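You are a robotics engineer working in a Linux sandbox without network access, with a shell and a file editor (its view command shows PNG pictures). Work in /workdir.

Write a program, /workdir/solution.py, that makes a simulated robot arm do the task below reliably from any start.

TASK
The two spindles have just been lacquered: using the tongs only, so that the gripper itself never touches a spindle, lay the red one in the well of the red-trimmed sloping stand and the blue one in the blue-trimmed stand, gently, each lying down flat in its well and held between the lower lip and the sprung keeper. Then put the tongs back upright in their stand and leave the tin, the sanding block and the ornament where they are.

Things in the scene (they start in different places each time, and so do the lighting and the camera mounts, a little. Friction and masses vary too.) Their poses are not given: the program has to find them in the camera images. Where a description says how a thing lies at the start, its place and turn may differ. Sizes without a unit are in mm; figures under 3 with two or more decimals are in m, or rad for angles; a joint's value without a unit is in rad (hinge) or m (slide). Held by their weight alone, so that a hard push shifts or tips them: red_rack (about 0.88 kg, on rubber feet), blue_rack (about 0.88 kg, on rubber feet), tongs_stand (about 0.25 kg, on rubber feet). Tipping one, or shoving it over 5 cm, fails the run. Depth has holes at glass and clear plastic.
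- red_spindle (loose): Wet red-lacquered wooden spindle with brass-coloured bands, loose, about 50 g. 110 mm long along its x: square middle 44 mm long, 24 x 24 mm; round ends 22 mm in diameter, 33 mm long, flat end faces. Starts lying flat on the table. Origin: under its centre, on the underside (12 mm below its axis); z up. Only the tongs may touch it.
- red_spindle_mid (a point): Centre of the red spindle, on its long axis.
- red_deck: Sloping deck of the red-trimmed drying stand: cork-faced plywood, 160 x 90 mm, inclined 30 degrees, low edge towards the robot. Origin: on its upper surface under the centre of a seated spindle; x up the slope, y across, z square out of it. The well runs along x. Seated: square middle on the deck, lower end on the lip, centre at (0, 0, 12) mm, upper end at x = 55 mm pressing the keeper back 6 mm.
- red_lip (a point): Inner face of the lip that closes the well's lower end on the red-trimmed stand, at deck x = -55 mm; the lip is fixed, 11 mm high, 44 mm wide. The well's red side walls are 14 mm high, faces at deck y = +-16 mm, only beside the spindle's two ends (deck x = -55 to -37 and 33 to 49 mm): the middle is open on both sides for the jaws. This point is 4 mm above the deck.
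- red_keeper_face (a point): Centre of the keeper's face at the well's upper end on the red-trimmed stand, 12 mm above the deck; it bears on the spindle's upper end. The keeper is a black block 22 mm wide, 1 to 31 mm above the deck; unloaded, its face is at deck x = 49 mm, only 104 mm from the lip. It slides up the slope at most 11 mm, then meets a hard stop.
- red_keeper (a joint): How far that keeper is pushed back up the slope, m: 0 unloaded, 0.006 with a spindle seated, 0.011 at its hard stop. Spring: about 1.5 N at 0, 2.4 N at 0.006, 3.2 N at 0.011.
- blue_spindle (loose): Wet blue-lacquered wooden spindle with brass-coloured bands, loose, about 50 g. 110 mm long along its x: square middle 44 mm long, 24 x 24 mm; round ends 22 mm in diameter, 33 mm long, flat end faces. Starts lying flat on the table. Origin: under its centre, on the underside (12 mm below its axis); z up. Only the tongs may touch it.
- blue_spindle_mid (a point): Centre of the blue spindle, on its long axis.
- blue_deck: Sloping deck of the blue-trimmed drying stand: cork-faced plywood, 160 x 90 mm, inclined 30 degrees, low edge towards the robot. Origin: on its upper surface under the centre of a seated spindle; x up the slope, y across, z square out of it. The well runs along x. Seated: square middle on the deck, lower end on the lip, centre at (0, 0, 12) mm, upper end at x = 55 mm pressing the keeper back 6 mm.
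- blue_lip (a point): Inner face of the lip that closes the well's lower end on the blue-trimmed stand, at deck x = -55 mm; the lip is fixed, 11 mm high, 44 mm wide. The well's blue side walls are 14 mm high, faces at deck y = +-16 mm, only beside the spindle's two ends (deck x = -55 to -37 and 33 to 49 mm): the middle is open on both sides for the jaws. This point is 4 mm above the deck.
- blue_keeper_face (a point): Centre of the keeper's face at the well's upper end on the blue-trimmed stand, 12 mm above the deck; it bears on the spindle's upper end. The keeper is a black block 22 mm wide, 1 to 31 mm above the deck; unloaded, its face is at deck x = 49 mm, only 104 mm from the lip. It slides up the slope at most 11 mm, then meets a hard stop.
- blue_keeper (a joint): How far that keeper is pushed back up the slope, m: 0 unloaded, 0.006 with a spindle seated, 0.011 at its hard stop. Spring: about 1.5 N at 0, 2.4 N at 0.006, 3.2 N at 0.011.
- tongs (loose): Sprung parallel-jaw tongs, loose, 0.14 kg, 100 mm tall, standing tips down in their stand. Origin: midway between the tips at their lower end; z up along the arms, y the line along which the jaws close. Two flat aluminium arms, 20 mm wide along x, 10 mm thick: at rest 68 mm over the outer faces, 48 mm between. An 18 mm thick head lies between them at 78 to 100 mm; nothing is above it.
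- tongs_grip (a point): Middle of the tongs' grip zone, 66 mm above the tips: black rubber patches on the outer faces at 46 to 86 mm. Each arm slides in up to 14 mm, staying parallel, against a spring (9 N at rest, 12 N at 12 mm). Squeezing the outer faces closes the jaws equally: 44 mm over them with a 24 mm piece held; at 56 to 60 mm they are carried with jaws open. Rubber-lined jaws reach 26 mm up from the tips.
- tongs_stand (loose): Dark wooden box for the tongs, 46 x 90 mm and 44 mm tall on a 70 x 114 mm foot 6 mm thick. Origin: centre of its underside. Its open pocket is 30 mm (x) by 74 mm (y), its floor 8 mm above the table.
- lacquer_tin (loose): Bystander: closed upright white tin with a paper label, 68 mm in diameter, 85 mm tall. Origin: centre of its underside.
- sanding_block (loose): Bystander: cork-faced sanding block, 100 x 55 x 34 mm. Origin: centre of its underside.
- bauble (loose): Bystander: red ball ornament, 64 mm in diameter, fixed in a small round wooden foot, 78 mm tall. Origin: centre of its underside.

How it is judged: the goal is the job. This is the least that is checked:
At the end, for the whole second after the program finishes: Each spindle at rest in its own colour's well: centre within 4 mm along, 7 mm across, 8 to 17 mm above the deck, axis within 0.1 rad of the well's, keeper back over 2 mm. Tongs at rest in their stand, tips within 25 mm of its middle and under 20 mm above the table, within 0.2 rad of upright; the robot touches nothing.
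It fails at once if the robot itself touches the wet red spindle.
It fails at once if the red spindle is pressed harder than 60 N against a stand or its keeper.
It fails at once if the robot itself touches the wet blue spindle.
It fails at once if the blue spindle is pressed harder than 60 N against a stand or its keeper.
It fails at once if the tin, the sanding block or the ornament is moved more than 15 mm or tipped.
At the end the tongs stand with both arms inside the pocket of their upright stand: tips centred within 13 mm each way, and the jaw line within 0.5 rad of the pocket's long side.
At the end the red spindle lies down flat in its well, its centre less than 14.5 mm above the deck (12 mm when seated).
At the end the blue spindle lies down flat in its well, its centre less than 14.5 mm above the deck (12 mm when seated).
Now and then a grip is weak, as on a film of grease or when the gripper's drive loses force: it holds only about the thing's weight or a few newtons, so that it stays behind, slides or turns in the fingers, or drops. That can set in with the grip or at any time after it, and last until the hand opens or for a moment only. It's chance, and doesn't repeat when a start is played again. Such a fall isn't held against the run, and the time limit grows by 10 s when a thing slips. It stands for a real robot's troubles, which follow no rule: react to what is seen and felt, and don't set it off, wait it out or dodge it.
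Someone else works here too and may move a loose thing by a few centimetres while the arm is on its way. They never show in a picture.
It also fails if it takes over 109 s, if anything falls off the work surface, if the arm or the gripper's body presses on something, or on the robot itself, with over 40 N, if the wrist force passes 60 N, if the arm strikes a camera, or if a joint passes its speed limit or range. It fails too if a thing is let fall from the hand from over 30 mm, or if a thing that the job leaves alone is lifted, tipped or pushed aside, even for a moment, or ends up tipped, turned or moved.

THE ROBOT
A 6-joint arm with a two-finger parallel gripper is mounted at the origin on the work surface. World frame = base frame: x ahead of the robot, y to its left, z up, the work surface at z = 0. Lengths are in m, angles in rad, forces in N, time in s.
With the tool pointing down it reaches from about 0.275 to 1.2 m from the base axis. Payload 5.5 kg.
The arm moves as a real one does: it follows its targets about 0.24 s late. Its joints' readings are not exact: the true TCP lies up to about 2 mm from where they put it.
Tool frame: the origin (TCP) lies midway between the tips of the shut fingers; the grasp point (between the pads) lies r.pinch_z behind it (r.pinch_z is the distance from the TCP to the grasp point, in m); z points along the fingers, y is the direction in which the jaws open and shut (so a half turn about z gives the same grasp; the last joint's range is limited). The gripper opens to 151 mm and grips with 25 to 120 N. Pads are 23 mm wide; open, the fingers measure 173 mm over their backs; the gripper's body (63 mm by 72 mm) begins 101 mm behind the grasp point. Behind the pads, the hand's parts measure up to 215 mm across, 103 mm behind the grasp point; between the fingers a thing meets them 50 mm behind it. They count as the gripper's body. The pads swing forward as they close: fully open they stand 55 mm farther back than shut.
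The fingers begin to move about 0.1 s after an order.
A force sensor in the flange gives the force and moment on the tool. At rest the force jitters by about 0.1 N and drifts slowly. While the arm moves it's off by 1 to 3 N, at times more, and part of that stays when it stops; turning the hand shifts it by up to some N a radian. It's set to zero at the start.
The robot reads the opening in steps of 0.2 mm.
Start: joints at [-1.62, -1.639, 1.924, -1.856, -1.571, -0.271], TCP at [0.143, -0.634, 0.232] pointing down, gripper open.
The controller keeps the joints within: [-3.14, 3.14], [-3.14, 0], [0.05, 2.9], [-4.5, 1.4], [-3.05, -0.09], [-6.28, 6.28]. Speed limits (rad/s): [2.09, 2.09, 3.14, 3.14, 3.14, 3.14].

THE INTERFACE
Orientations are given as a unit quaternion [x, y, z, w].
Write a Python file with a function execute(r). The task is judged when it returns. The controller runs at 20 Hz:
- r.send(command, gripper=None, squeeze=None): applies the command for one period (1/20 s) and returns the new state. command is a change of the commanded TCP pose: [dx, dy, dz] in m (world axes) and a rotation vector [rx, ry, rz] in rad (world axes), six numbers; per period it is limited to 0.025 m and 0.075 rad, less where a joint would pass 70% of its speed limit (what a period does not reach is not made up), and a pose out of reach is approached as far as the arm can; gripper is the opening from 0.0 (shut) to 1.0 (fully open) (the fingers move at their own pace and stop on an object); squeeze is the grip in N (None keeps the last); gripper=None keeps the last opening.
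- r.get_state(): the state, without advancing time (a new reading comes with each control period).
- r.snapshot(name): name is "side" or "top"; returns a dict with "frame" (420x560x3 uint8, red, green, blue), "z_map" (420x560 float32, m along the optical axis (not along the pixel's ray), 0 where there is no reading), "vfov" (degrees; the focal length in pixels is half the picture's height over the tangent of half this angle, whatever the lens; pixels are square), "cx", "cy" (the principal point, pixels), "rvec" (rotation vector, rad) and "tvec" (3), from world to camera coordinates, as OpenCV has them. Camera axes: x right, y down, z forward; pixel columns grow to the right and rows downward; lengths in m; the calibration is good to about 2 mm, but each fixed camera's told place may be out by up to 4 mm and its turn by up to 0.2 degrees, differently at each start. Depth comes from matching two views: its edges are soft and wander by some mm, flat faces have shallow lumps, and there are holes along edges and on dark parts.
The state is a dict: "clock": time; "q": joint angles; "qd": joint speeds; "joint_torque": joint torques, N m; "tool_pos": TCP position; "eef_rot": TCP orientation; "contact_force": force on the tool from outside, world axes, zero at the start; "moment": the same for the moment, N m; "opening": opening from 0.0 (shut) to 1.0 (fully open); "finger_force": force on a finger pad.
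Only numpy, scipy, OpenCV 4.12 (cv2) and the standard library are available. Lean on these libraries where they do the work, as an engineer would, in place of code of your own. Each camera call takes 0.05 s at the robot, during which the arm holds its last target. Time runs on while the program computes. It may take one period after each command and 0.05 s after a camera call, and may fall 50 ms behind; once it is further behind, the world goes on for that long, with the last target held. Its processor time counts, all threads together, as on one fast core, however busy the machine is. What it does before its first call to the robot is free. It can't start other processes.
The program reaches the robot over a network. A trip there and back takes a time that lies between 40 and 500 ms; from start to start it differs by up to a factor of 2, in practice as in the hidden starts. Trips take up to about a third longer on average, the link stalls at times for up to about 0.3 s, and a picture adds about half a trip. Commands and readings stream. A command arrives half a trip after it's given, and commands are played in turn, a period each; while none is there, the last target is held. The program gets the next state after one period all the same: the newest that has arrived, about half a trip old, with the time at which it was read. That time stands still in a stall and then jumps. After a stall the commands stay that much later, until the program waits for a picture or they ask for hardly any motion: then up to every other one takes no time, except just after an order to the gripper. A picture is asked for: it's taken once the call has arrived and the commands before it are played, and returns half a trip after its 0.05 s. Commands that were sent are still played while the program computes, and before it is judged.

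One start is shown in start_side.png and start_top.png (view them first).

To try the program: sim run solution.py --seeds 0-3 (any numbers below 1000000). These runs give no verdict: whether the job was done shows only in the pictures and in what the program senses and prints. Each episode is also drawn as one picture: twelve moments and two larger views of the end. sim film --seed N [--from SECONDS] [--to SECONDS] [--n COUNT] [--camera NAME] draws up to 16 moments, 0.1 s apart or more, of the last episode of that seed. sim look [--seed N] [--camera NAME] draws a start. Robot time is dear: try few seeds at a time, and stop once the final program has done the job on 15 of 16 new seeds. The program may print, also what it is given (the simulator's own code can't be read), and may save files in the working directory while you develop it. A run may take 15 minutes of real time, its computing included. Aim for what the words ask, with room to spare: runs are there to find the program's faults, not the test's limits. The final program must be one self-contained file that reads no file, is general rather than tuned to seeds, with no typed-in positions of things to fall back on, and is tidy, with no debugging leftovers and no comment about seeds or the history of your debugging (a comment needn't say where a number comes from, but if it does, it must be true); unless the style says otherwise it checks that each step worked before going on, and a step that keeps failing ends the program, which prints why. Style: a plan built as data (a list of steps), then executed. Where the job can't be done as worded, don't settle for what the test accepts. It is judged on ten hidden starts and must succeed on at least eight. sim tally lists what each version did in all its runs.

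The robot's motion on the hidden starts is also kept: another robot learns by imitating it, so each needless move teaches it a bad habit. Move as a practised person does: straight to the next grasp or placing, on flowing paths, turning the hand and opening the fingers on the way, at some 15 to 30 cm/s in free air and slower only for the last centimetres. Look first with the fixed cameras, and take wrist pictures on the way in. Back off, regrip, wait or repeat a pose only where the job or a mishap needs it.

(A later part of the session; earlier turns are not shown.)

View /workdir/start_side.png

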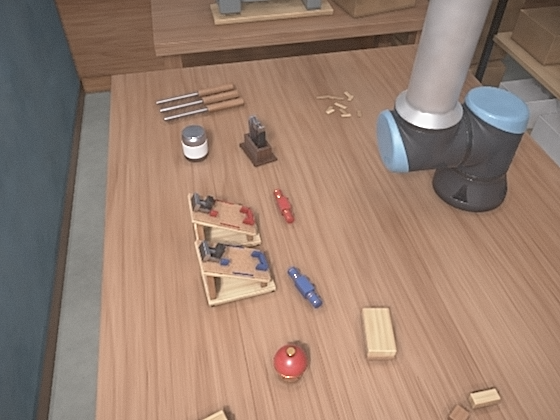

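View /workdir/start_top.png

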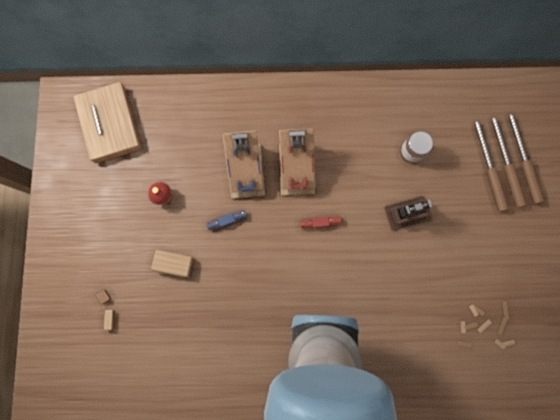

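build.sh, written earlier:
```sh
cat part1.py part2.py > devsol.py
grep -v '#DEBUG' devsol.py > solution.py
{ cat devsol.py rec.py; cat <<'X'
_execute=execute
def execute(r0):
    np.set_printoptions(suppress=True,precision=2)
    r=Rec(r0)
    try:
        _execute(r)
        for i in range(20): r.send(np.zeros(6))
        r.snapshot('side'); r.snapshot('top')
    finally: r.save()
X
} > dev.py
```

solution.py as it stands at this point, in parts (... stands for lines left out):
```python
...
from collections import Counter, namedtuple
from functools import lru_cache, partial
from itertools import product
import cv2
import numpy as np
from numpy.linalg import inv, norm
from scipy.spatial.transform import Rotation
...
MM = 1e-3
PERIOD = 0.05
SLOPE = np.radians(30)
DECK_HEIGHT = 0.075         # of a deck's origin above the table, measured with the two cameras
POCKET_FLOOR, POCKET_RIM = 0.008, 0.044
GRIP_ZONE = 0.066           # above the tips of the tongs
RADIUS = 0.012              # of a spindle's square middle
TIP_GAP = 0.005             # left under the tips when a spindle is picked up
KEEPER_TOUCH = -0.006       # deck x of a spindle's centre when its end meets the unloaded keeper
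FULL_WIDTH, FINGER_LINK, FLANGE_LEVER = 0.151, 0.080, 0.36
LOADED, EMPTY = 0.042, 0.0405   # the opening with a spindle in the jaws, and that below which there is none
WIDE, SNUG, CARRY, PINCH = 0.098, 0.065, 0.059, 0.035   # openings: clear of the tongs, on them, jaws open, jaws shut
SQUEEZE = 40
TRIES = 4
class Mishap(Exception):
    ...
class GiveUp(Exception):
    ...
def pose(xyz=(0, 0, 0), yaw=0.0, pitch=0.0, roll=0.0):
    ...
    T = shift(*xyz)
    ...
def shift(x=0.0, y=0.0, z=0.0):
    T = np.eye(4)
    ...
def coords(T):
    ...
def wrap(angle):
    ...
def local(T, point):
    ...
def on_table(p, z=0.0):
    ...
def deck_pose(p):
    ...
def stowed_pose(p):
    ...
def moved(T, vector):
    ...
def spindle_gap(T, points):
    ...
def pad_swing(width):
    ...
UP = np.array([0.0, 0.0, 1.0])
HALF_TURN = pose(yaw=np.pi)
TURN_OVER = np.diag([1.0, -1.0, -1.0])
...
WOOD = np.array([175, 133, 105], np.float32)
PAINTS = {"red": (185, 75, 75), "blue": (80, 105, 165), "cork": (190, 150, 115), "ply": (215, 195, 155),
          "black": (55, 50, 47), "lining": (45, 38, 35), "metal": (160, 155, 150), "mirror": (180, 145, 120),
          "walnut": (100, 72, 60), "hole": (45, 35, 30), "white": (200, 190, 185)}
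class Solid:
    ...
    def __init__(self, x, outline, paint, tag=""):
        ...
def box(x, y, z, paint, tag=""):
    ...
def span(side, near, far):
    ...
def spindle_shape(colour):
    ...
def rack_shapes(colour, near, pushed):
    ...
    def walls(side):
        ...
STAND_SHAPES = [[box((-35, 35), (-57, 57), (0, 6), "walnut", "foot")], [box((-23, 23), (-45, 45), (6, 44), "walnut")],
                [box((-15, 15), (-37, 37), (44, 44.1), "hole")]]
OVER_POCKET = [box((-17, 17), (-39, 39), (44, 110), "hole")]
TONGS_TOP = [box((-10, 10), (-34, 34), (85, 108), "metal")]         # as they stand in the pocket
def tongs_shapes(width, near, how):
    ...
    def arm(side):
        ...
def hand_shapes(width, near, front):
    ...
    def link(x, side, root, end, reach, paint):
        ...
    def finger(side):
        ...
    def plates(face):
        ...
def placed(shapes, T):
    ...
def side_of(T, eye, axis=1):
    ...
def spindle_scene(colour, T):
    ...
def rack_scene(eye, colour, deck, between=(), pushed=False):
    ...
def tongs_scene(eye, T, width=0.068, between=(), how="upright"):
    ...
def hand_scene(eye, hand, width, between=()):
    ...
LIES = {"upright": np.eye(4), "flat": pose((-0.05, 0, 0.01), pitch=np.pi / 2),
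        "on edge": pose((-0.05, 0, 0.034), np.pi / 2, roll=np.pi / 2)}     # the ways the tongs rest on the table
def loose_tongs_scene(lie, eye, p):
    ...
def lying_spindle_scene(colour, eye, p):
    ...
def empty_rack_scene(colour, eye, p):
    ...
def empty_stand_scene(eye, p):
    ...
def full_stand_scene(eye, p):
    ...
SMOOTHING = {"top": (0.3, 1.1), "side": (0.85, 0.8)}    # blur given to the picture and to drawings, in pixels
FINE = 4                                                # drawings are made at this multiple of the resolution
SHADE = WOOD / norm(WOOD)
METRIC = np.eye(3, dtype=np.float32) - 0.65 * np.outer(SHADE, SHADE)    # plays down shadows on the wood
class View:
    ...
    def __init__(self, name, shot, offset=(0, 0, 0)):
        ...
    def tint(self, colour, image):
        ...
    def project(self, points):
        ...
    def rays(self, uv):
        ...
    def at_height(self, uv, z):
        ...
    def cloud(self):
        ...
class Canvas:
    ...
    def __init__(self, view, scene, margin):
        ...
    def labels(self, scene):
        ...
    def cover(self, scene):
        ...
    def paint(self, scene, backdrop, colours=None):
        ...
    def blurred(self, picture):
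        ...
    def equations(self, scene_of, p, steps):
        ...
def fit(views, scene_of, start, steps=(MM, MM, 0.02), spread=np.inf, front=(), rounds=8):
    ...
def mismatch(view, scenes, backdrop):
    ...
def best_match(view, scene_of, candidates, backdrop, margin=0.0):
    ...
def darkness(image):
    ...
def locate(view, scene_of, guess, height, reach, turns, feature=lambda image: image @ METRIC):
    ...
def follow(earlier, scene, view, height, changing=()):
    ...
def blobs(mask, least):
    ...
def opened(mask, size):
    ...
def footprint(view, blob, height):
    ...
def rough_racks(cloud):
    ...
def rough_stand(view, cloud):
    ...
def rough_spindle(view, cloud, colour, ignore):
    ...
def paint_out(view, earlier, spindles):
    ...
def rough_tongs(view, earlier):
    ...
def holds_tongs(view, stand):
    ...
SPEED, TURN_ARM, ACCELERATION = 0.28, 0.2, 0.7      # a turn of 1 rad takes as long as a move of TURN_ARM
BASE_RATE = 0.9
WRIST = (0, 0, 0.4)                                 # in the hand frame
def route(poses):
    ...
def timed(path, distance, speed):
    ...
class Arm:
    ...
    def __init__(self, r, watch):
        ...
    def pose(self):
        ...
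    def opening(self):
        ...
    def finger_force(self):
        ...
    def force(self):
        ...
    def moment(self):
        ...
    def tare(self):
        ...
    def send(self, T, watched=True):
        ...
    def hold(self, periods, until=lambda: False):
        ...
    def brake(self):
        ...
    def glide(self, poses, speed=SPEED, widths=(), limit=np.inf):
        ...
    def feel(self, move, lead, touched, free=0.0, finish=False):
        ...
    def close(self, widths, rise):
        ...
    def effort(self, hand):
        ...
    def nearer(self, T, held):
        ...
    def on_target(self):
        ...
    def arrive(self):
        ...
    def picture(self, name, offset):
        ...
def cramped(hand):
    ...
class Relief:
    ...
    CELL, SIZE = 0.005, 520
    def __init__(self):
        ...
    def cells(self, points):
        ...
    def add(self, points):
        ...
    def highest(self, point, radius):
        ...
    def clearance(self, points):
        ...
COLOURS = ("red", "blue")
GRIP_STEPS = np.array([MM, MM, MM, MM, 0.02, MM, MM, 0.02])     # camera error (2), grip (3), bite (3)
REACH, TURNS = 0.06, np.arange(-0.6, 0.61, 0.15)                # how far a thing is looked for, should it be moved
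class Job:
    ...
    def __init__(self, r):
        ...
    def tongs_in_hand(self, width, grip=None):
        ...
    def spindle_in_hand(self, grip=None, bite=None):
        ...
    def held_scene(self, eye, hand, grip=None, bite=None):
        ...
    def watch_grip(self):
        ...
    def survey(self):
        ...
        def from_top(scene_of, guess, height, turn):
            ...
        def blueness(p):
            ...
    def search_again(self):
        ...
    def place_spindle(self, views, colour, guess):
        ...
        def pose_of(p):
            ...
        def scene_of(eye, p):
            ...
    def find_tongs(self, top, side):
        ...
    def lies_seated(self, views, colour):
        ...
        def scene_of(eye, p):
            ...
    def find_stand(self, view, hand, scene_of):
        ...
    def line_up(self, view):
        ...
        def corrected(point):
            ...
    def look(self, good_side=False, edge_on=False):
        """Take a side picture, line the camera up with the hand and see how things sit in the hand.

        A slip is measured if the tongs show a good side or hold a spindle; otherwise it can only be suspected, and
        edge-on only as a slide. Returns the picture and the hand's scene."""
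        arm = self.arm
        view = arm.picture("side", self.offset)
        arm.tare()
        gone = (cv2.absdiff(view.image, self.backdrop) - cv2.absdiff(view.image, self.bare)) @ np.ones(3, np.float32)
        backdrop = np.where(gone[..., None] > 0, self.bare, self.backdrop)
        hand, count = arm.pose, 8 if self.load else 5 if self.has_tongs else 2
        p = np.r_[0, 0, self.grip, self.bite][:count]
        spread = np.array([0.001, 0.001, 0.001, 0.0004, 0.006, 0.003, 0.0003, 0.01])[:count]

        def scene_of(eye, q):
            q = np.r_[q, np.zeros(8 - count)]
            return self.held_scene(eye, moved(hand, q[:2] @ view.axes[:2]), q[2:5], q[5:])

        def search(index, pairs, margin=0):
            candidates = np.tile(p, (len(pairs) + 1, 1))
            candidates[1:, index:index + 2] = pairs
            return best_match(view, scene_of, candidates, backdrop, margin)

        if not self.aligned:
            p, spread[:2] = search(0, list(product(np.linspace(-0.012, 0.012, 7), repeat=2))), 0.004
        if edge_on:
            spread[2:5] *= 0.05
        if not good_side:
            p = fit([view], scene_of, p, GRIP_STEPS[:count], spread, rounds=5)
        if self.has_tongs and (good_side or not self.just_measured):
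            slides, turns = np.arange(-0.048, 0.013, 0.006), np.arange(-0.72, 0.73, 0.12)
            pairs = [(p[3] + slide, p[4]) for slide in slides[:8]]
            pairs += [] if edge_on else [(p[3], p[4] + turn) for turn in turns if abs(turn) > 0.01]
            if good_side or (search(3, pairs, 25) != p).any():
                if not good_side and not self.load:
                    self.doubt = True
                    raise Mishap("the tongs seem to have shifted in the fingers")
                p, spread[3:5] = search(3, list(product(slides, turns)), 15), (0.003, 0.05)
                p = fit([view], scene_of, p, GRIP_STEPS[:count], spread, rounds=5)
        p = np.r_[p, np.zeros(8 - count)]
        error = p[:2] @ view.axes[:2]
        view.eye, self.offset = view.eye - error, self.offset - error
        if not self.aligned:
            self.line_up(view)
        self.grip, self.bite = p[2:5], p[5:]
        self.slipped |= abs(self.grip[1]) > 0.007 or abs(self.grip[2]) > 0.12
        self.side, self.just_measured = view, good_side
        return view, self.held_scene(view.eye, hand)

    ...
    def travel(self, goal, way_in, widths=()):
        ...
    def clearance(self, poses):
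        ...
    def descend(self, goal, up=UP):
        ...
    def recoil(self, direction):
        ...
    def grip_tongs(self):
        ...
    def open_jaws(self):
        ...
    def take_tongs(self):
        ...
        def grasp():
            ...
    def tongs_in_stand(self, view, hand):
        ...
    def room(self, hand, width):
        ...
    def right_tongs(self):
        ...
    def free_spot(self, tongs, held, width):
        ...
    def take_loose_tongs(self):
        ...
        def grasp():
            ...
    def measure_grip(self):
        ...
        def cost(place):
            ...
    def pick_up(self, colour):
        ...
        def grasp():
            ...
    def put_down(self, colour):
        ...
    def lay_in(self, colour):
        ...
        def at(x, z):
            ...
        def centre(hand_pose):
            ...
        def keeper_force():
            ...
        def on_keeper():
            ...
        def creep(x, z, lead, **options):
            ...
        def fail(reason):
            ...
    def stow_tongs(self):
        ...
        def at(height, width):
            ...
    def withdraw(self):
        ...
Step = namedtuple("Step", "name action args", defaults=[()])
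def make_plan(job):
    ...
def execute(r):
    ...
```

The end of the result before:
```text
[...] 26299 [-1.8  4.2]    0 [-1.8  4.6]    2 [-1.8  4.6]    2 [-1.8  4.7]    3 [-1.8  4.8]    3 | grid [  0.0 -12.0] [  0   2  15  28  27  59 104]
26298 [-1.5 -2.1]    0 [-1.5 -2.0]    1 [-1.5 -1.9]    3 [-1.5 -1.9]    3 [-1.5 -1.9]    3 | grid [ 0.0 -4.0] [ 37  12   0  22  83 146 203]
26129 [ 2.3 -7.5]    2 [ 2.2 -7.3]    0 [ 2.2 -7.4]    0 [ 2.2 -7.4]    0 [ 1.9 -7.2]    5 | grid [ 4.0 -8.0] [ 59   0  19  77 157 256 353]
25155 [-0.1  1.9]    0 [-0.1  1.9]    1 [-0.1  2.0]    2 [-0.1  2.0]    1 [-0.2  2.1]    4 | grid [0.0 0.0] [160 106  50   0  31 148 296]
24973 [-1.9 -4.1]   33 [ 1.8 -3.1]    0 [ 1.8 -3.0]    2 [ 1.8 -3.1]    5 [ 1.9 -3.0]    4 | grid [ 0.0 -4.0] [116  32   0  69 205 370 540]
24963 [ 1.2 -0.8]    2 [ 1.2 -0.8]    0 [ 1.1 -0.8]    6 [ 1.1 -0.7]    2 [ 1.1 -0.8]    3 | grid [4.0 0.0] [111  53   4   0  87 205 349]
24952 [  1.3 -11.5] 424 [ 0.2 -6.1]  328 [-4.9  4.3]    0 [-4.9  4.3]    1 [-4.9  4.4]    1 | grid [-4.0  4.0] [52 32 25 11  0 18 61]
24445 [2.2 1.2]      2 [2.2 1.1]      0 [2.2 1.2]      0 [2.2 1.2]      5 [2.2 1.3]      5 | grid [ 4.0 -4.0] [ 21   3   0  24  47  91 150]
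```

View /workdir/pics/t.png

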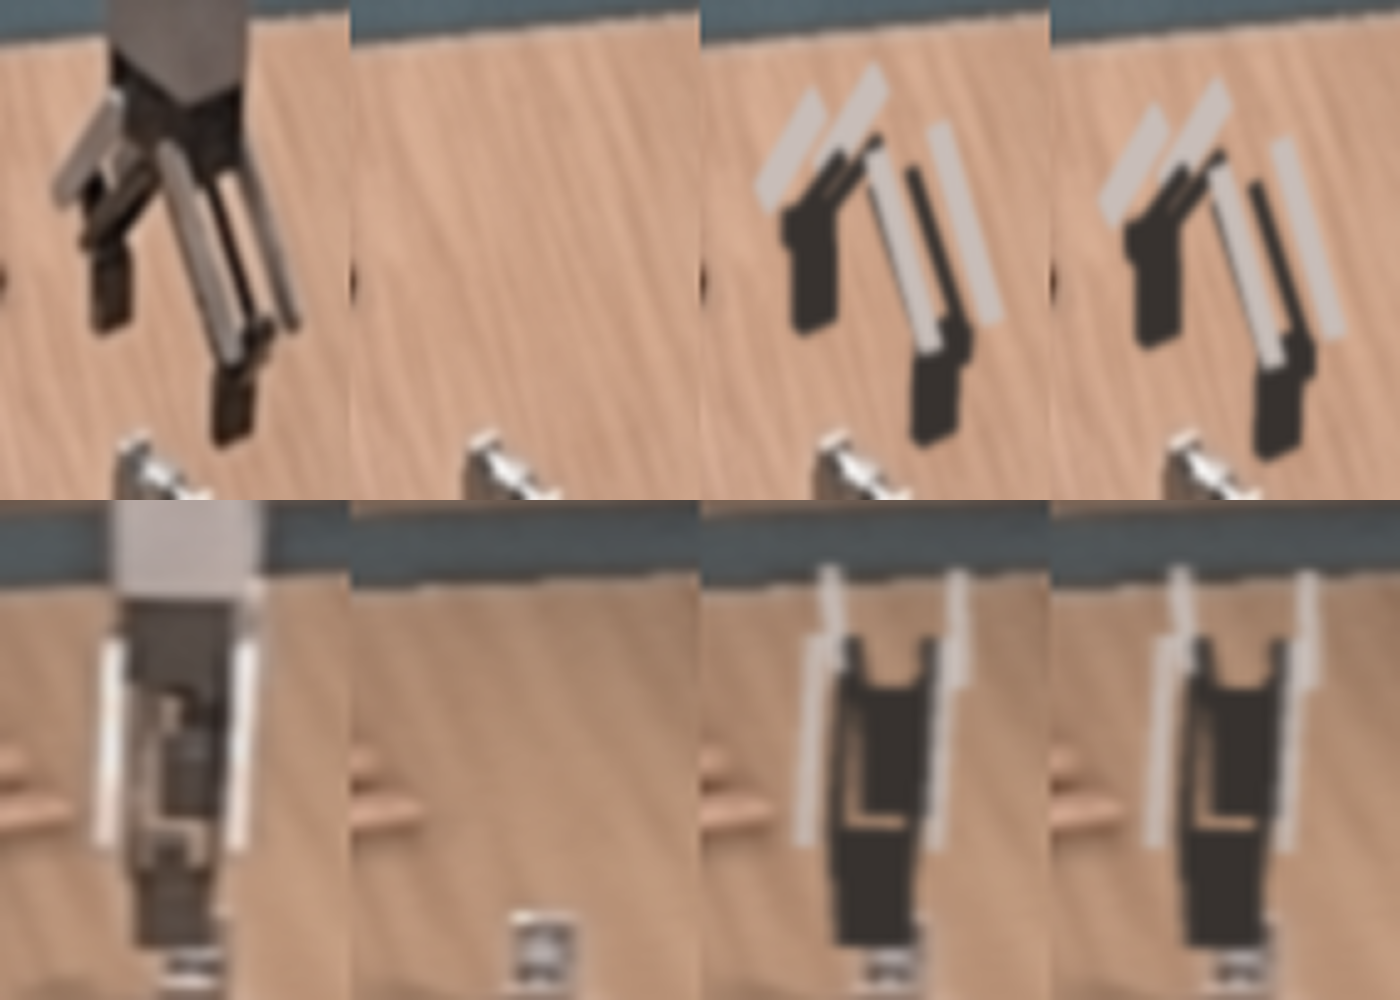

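```bash
cd /workdir && python3 - <<'E'
s=open('part3.py').read()
s=s.replace("np.linspace(-0.012, 0.012, 7)","np.linspace(-0.006, 0.006, 5)")
a="""        if not good_side:
            p = fit([view], scene_of, p, GRIP_STEPS[:count], spread, rounds=5)
"""
assert a in s
s=s.replace(a,a.replace("rounds=5","rounds=5 if self.aligned else 15"))
open('part3.py','w').write(s)
E
sh build.sh; OMP_NUM_THREADS=1 python3 t24.py | cut -c1-100; OMP_NUM_THREADS=1 python3 t22.py | grep -v common | head -30;  sed -n '/    def look/,/# ---- moving/p' solution.py
```

```text
26096 pic  -68 lay -140
26129 pic  -51 lay   -0 put  -41 pic  -52 lay  -63 pic  -72 lay  -87 put  -28
26298 pic  -67 lay -148 pic  -75 lay  -75 put  -16
26299 pic  -54 pic  -44 lay  -90 put  -19 pic  -35 lay  -64 pic  -40 lay -134 put  -20
26312 pic  -38 pic  -32 lay  -77 pic  -75 lay  -79 put  -38
26320
26407 pic  -58 lay  -63 pic  -45 lay -108 put  -28
26408 pic  -57 lay -104 pic  -64 lay  -81 put  -50
26410 pic  -93 lay -135 pic  -89 pic  -85 lay  -93 put  -29
26411 pic  -73 lay  -76 pic  -96 lay  -87 put  -12
26521 pic -107 lay -136 put  -52
26524 pic    0 lay -104 pic  -58 lay  -31 put    1
26540 pic  -85 lay -100 pic  -63 lay  -65 put  -23 put  -20
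26545 pic  -70 lay -131 put  -16 pic  -66 lay -112 pic  -50 lay -138 put   34 put   38
27416 pic -114 lay -108 put  -51 pic  -79 lay -123 pic  -95 pic  -81 pic  -88 pic  -84 pic  -78
27424
27768 pic  -45 lay -126 pic  -71 lay  -95 put  -16
27769 pic  -32 lay  -58 pic  -59 lay  -55 put   -6
27771 pic  -58 lay  -83 pic  -31 lay -112 put  -31
27783 pic  -39 lay  -61 pic   -6 lay  -85 put  -29 put  -25 put    3 put  -22
28125 pic -111 lay -116 put  -44 pic  -89 lay  231
28145 pic  -28 lay  -23 pic  -76 lay  -71 put  -11
28177 pic  -34 lay  -63 pic   -7 lay  -88 put  -26
28446 pic  -63 lay -117 pic  -55 lay  -78 put  -38 put  -45 put  -17 put  -25 put  -41
28667 pic  -66 lay -142 pic  -54 lay  -72 put  -43
28690 pic  -58 put  -21 pic  -42 lay  -58 pic  -91 lay -106 put   -8 put  -22
28690 0.25s tak [-0.6 -0.5] pic [0.7 0.1]  
28667 0.25s tak [-1.0 -2.9] pic [-0.5 -0.2] lay [ 0.6 -2.2] pic [-2.0 -2.9] lay [-0.1 -4.6]
28177 0.29s tak [-1.3  0.4] pic [-0.3 -1.6] lay [ 0.7 -2.6] pic [-0.5 -2.7] lay [ 0.1 -4.1]
28145 0.25s tak [0.6 1.3]   pic [-6.9  2.2] tak [-0.4  0.4]
28125 0.24s tak [ 0.2 -2.1] pic [-0.1  2.3] lay [-0.6  0.2]
27771 0.28s tak [-0.2  0.1] pic [ 0.4 -1.0] lay [ 0.4 -1.3] pic [ 0.9 -1.5] lay [ 0.3 -2.1]
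27769 0.25s tak [ 0.7 -0.2] pic [-0.7 -1.9] lay [ 1.7 -2.6] pic [ 0.2 -0.6] lay [ 0.7 -4.0]
27768 0.26s tak [-1.3 -1.7] pic [ 0.8 -0.1] lay [ 2.0 -2.2] pic [ 0.6 -0.3] lay [ 1.6 -1.7]
26545 0.22s tak [-0.9 -2.3] pic [ 0.3 -1.6] lay [ 1.1 -2.4]
26540 0.23s tak [-0.4  0.3] tak [-0.5  0.6] pic [ 0.5 -1.5]
26524 0.26s tak [-0.1 -0.5] pic [ 0.1 -0.7] lay [ 0.2 -1.6] pic [ 0.9 -1.9] lay [-0.3 -3.6]
26411 0.27s tak [-2.9  1.8] pic [-0.4  1.4] lay [ 1.0 -0.7] pic [-0.0  1.6] lay [ 0.1 -2.2]
26410 0.21s tak [-0.3  0.1] pic [ 0.1 -0.2] lay [ 1.1 -1.0] pic [-13.6 -15.3] pic [-17.7 -29.1]
26408 0.24s tak [ 0.5 -1.6] pic [ 1.1 -0.7] lay [ 1.7 -1.6] pic [ 0.3 -1.5] lay [ 1.8 -2.1]
26407 0.25s tak [1.2 0.9]   pic [ 0.2 -0.6] lay [ 1.3 -1.0] pic [0.2 0.5]   lay [ 0.9 -1.2]
26320 0.25s tak [0.2 0.1]  
26312 0.27s tak [-0.7  2.4] pic [-1.2 -0.6]
26299 0.26s tak [0.8 1.0]   pic [-13.8  -1.6] pic [-13.9  -3.7] lay [ 1.3 -1.9]
26298 0.30s tak [-0.5 -1.6] pic [ 0.3 -1.2] lay [ 2.9 -1.5]
26129 0.27s tak [-2.2 -2.7] pic [-0.5 -1.7] lay [ 0.3 -5.1]
25155 0.29s tak [ 0.5 -0.5]
24973 0.25s tak [-0.4 -1.4]
24963 0.26s tak [-0.4 -1.7]
24952 0.24s tak [-0.5 -0.4]
24445 0.25s
    def look(self, good_side=False, edge_on=False):
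        """Take a side picture, line the camera up with the hand and see how things sit in the hand.

        A slip is measured if the tongs show a good side or hold a spindle; otherwise it can only be suspected, and
        edge-on only as a slide. Returns the picture and the hand's scene."""
        arm = self.arm
        view = arm.picture("side", self.offset)
        arm.tare()
        gone = (cv2.absdiff(view.image, self.backdrop) - cv2.absdiff(view.image, self.bare)) @ np.ones(3, np.float32)
        backdrop = np.where(gone[..., None] > 0, self.bare, self.backdrop)
        hand, count = arm.pose, 8 if self.load else 5 if self.has_tongs else 2
        p = np.r_[0, 0, self.grip, self.bite][:count]
        spread = np.array([0.001, 0.001, 0.001, 0.0004, 0.006, 0.003, 0.0003, 0.01])[:count]

        def scene_of(eye, q):
            q = np.r_[q, np.zeros(8 - count)]
            return self.held_scene(eye, moved(hand, q[:2] @ view.axes[:2]), q[2:5], q[5:])

        def search(index, pairs, margin=0):
            candidates = np.tile(p, (len(pairs) + 1, 1))
            candidates[1:, index:index + 2] = pairs
            return best_match(view, scene_of, candidates, backdrop, margin)

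        if not self.aligned:
            p, spread[:2] = search(0, list(product(np.linspace(-0.006, 0.006, 5), repeat=2))), 0.004
        if edge_on:
            spread[2:5] *= 0.05
        if not good_side:
            p = fit([view], scene_of, p, GRIP_STEPS[:count], spread, rounds=5 if self.aligned else 15)
        if self.has_tongs and (good_side or not self.just_measured):
            slides, turns = np.arange(-0.048, 0.013, 0.006), np.arange(-0.72, 0.73, 0.12)
            pairs = [(p[3] + slide, p[4]) for slide in slides[:8]]
            pairs += [] if edge_on else [(p[3], p[4] + turn) for turn in turns if abs(turn) > 0.01]
            if good_side or (search(3, pairs, 25) != p).any():
                if not good_side and not self.load:
                    self.doubt = True
                    raise Mishap("the tongs seem to have shifted in the fingers")
                p, spread[3:5] = search(3, list(product(slides, turns)), 15), (0.003, 0.05)
                p = fit([view], scene_of, p, GRIP_STEPS[:count], spread, rounds=5)
        p = np.r_[p, np.zeros(8 - count)]
        error = p[:2] @ view.axes[:2]
        view.eye, self.offset = view.eye - error, self.offset - error
        if not self.aligned:
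            self.line_up(view)
        self.grip, self.bite = p[2:5], p[5:]
        self.slipped |= abs(self.grip[1]) > 0.007 or abs(self.grip[2]) > 0.12
        self.side, self.just_measured = view, good_side
        return view, self.held_scene(view.eye, hand)

    # ---- moving
```

```bash
cd /workdir && sed -i 's/search(3, pairs, 25)/search(3, pairs, 20)/' part3.py && sh build.sh && python3 -m pyflakes solution.py; md5sum solution.py; cat > fin.sh <<'E'
sim run solution.py --seeds $1 | tee -a final_log.txt | grep -v 'drawn\|printed:' | grep -v ' s: \(find the things$\|take the tongs$\|pick up\|lay the\|put the tongs back\|withdraw\)' | sed 's/(forces smoothed over 0.04 s; joint_speed as a share of its limit)//'
E
sh fin.sh 120-123
```

```text
7e54a3a9108f6d92112a21932a5415d6  solution.py
seed 120: ran (36.2 s, 1.19 s of it while the program computed)
  peaks : {'wrist_N': 10.33, 'joint_speed': 0.55}
    done
seed 121: ran (37.0 s, 1.16 s of it while the program computed)
  peaks : {'wrist_N': 10.38, 'joint_speed': 0.45}; upsets: ['red_spindle was moved 15 mm at 7.4 s']
    done
seed 122: ran (38.15 s, 1.15 s of it while the program computed)
  peaks : {'wrist_N': 10.36, 'joint_speed': 0.45}; upsets: ['red_spindle was moved 25 mm at 5.4 s']
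    done
seed 123: ran (35.56 s, 1.17 s of it while the program computed)
  peaks : {'wrist_N': 10.95, 'joint_speed': 0.53}; upsets: ['red_spindle was moved 18 mm at 4.7 s']
    done
4 run
```

```bash
cd /workdir && sh fin.sh 124-127
```

```text
seed 124: ran (36.02 s, 1.18 s of it while the program computed)
  peaks : {'wrist_N': 9.19, 'joint_speed': 0.5}
    done
seed 125: ran (34.25 s, 1.16 s of it while the program computed)
  peaks : {'wrist_N': 10.18, 'joint_speed': 0.46}; upsets: ['red_spindle was moved 32 mm at 4.5 s']
    done
seed 126: ran (35.37 s, 1.16 s of it while the program computed)
  peaks : {'wrist_N': 10.12, 'joint_speed': 0.35}; upsets: ['red_spindle was moved 18 mm at 9.5 s']
    done
seed 127: ran (35.7 s, 1.2 s of it while the program computed)
  peaks : {'wrist_N': 10.03, 'joint_speed': 0.37}
    done
4 run
```

```bash
cd /workdir && sh fin.sh 128-131
```

```text
seed 128: ran (39.17 s, 1.35 s of it while the program computed)
  peaks : {'wrist_N': 10.45, 'joint_speed': 0.52}
    done
seed 129: ran (37.05 s, 1.23 s of it while the program computed)
  peaks : {'wrist_N': 11.22, 'joint_speed': 0.47}
    done
seed 130: ran (36.03 s, 1.21 s of it while the program computed)
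  peaks : {'wrist_N': 10.64, 'joint_speed': 0.52}; upsets: ['red_spindle was moved 34 mm at 3.3 s']
    done
seed 131: ran (36.36 s, 1.18 s of it while the program computed)
  peaks : {'wrist_N': 10.8, 'joint_speed': 0.56}
    done
4 run
```

```bash
cd /workdir && sh fin.sh 132-135; python3 - <<'E'
import cv2,glob,numpy as np
for k,seeds in enumerate((range(120,128),range(128,136))):
    ims=[]
    for s in seeds:
        im=cv2.imread(sorted(glob.glob(f'pics/film_*_{s}.png'))[-1])[675:]
        side=cv2.resize(im[120:370,770:990],None,fx=2.15,fy=2.15,interpolation=cv2.INTER_CUBIC)
        top=cv2.resize(im[120:260,190:410],None,fx=2.15,fy=2.15,interpolation=cv2.INTER_CUBIC)
        t=np.vstack([top,side]); cv2.putText(t,str(s),(5,25),0,.9,(0,255,255),2); ims.append(t)
    cv2.imwrite(f'pics/end{k}.png',np.vstack([np.hstack(ims[:4]),np.hstack(ims[4:])]))
E
grep -c ' s: ' final_log.txt; sim tally | tail -16
```

View /workdir/pics/end0.png

View /workdir/pics/end1.png

```text
seed 132: ran (36.25 s, 1.27 s of it while the program computed)
  peaks : {'wrist_N': 13.13, 'joint_speed': 0.48}
    done
seed 133: ran (36.88 s, 1.07 s of it while the program computed)
  peaks : {'wrist_N': 10.13, 'joint_speed': 0.56}; upsets: ['red_spindle was moved 21 mm at 7.2 s']
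    done
seed 134: ran (34.44 s, 1.08 s of it while the program computed)
  peaks : {'wrist_N': 11.08, 'joint_speed': 0.51}; upsets: ['red_spindle was moved 31 mm at 8.0 s']
    done
seed 135: ran (34.05 s, 1.17 s of it while the program computed)
  peaks : {'wrist_N': 12.59, 'joint_speed': 0.46}
    done
4 run
128
versions 1-16: 33 runs
version 17, i4.py: 1 runs, on seeds 17; peak wrist force 26 N, highest fall 4 mm, largest shift of a thing to be left alone 0 mm
version 18, i1.py: 1 runs, on seeds 16; peak wrist force 11 N, highest fall 20 mm, largest shift of a thing to be left alone 0 mm
version 19, i2.py: 1 runs, on seeds 18; peak wrist force 11 N, highest fall 23 mm, largest shift of a thing to be left alone 0 mm
version 20, dev.py: 4 runs, on seeds 36,46,50,52; peak wrist force 18 N, highest fall 0 mm, largest shift of a thing to be left alone 0 mm
version 21, i1.py: 1 runs, on seeds 16; peak wrist force 40 N, highest fall 21 mm, largest shift of a thing to be left alone 0 mm
version 22, i2.py: 1 runs, on seeds 18; peak wrist force 20 N, highest fall 27 mm, largest shift of a thing to be left alone 0 mm
version 23, dev.py: 1 runs, on seeds 52; peak wrist force 11 N, highest fall 0 mm, largest shift of a thing to be left alone 0 mm
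version 24, solution.py: 12 runs, on seeds 100-111; peak wrist force 34 N, highest fall 0 mm, largest shift of a thing to be left alone 0 mm
version 25, dev.py: 1 runs, on seeds 110; peak wrist force 17 N, highest fall 0 mm, largest shift of a thing to be left alone 0 mm
version 26, dev.py: 1 runs, on seeds 110; peak wrist force 11 N, highest fall 0 mm, largest shift of a thing to be left alone 0 mm
version 27, i1.py: 1 runs, on seeds 19; peak wrist force 11 N, highest fall 26 mm, largest shift of a thing to be left alone 0 mm
version 28, solution.py as it stands: 16 runs, on seeds 120-135; peak wrist force 13 N, highest fall 0 mm, largest shift of a thing to be left alone 0 mm
```

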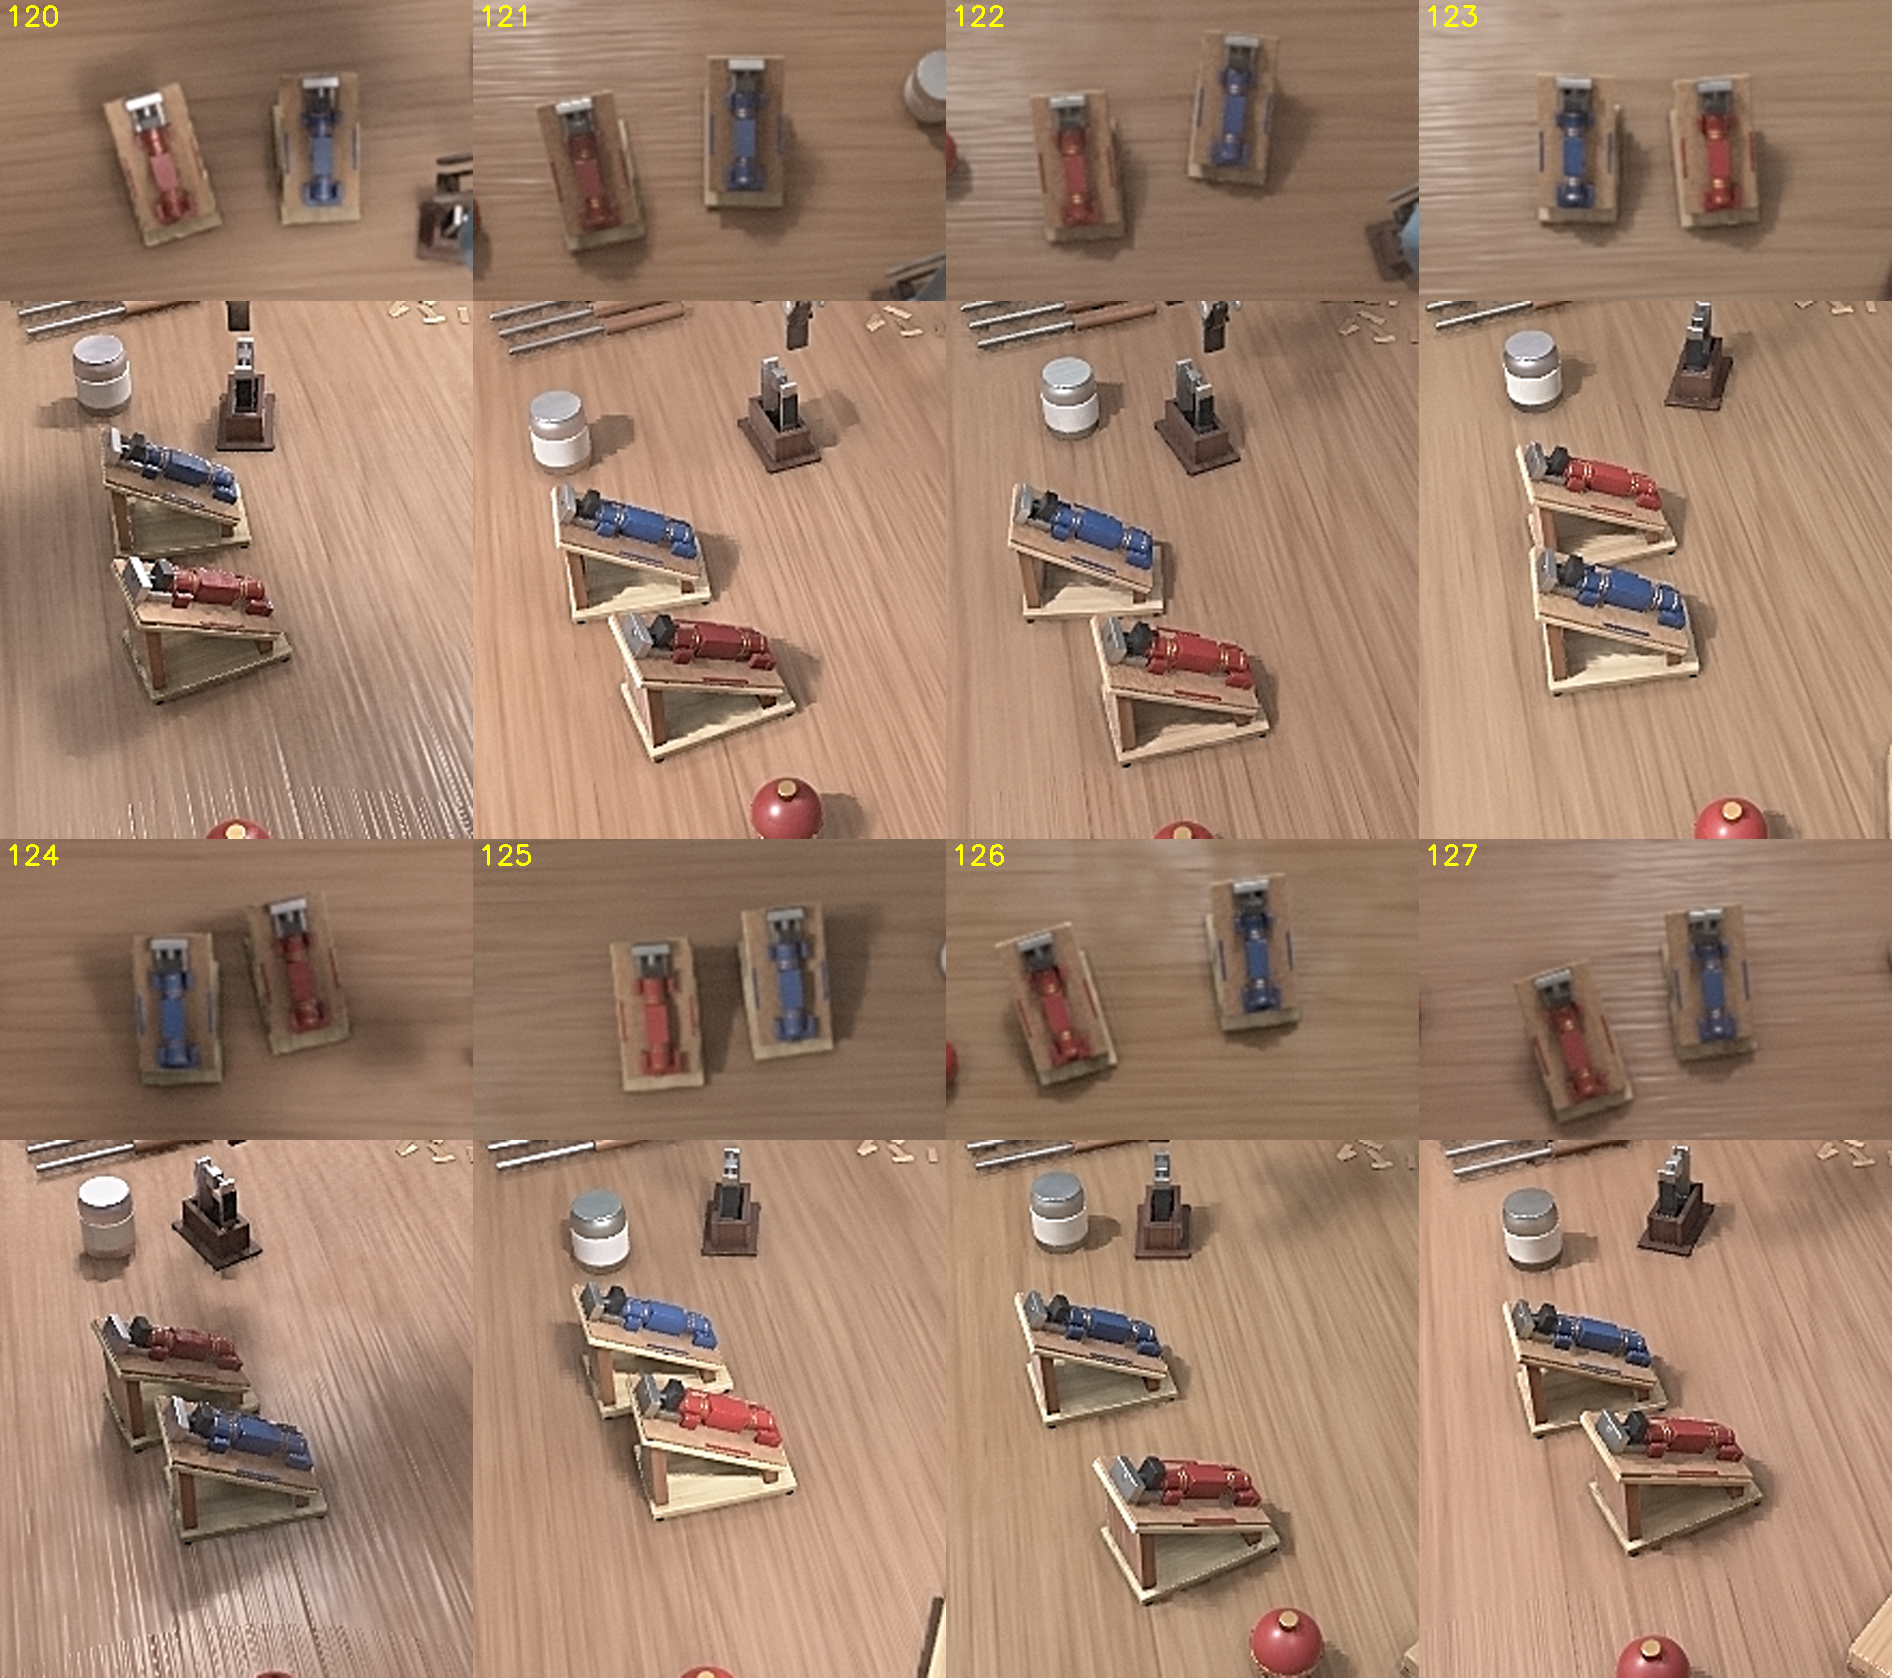

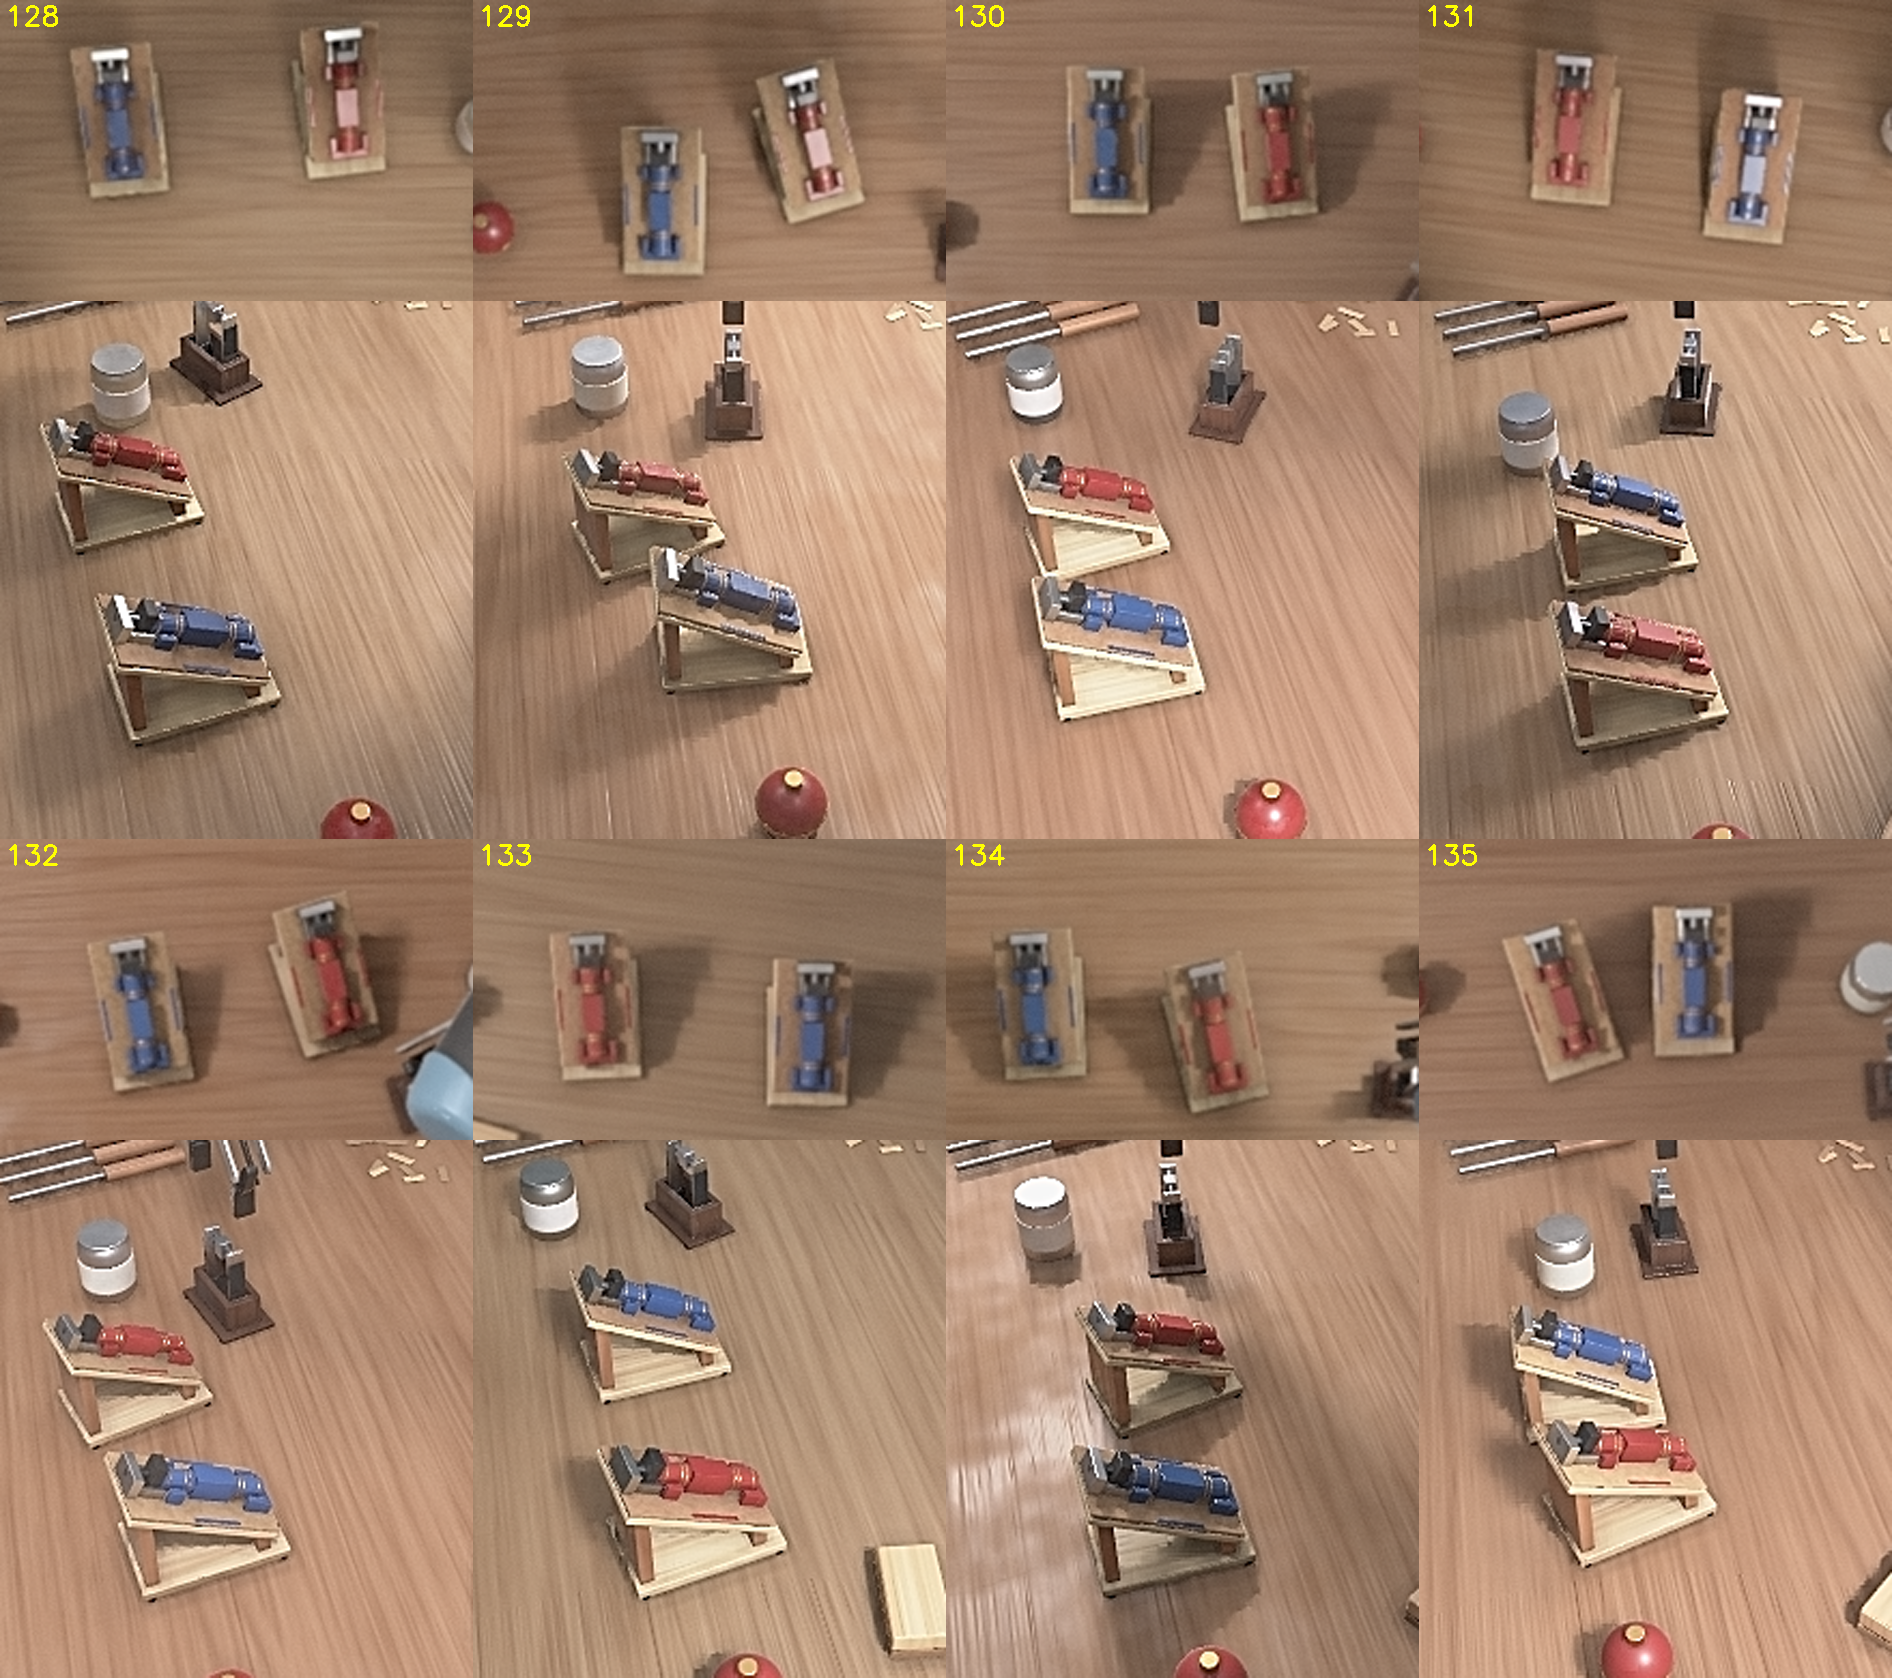

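```bash
cd /workdir && md5sum solution.py; grep -n -i 'debug\|seed\|open(\|pickle\|r\.tag' solution.py; grep '^import\|^from' solution.py; tail -52 solution.py
```

```text
7e54a3a9108f6d92112a21932a5415d6  solution.py
from collections import Counter, namedtuple
from functools import lru_cache, partial
from itertools import product
import cv2
import numpy as np
from numpy.linalg import inv, norm
from scipy.spatial.transform import Rotation

# ------------------------------------------------------------------------------------------------------- plan

Step = namedtuple("Step", "name action args", defaults=[()])


def make_plan(job):
    """The steps that are left, as far as they can be told from what is known."""
    if job.first_top is None:
        return [Step("find the things", job.survey)]
    if job.load and job.slipped:
        return [Step(f"put the {job.load} spindle down", job.put_down, (job.load,))]
    if job.doubt:
        return [Step("measure the grip", job.measure_grip)]
    if job.slipped and job.has_tongs and not (job.surveyed and len(job.seated) == len(COLOURS)):
        return [Step("put the tongs down to grip them anew", job.stow_tongs)]
    if not job.surveyed:
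        return [Step("find the things again", job.search_again)]
    if job.loose:
        plan = [] if job.loose[0] == "upright" else [Step("stand the fallen tongs up", job.right_tongs)]
        return plan + [Step("take the tongs from the table", job.take_loose_tongs)]
    left = sorted(set(COLOURS) - job.seated,
                  key=lambda colour: (colour != job.load, norm(job.spindles[colour][:2, 3] - job.stand[:2])))
    plan = [Step("take the tongs", job.take_tongs)] if left and not job.has_tongs else []
    for colour in left:
        if colour != job.load:
            plan.append(Step(f"pick up the {colour} spindle", job.pick_up, (colour,)))
        plan.append(Step(f"lay the {colour} spindle in its well", job.lay_in, (colour,)))
    if left or job.has_tongs:
        plan += [Step("put the tongs back", job.stow_tongs), Step("withdraw", job.withdraw)]
    return plan


def execute(r):
    job, failures = Job(r), Counter()
    try:
        while plan := make_plan(job):
            for step in plan:
                print(f"{job.arm.state['clock']:5.1f} s: {step.name}")
                try:
                    step.action(*step.args)
                except Mishap as mishap:
                    print(f"{job.arm.state['clock']:5.1f} s: {mishap}")
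                    job.arm.brake()
                    failures[step.name] += 1
                    if failures[step.name] >= TRIES:
                        raise GiveUp(f"'{step.name}' failed {TRIES} times, at last because {mishap}") from None
                    break
        print("done")
    except GiveUp as reason:
        job.arm.brake()
        print(f"stopped: {reason}")
```

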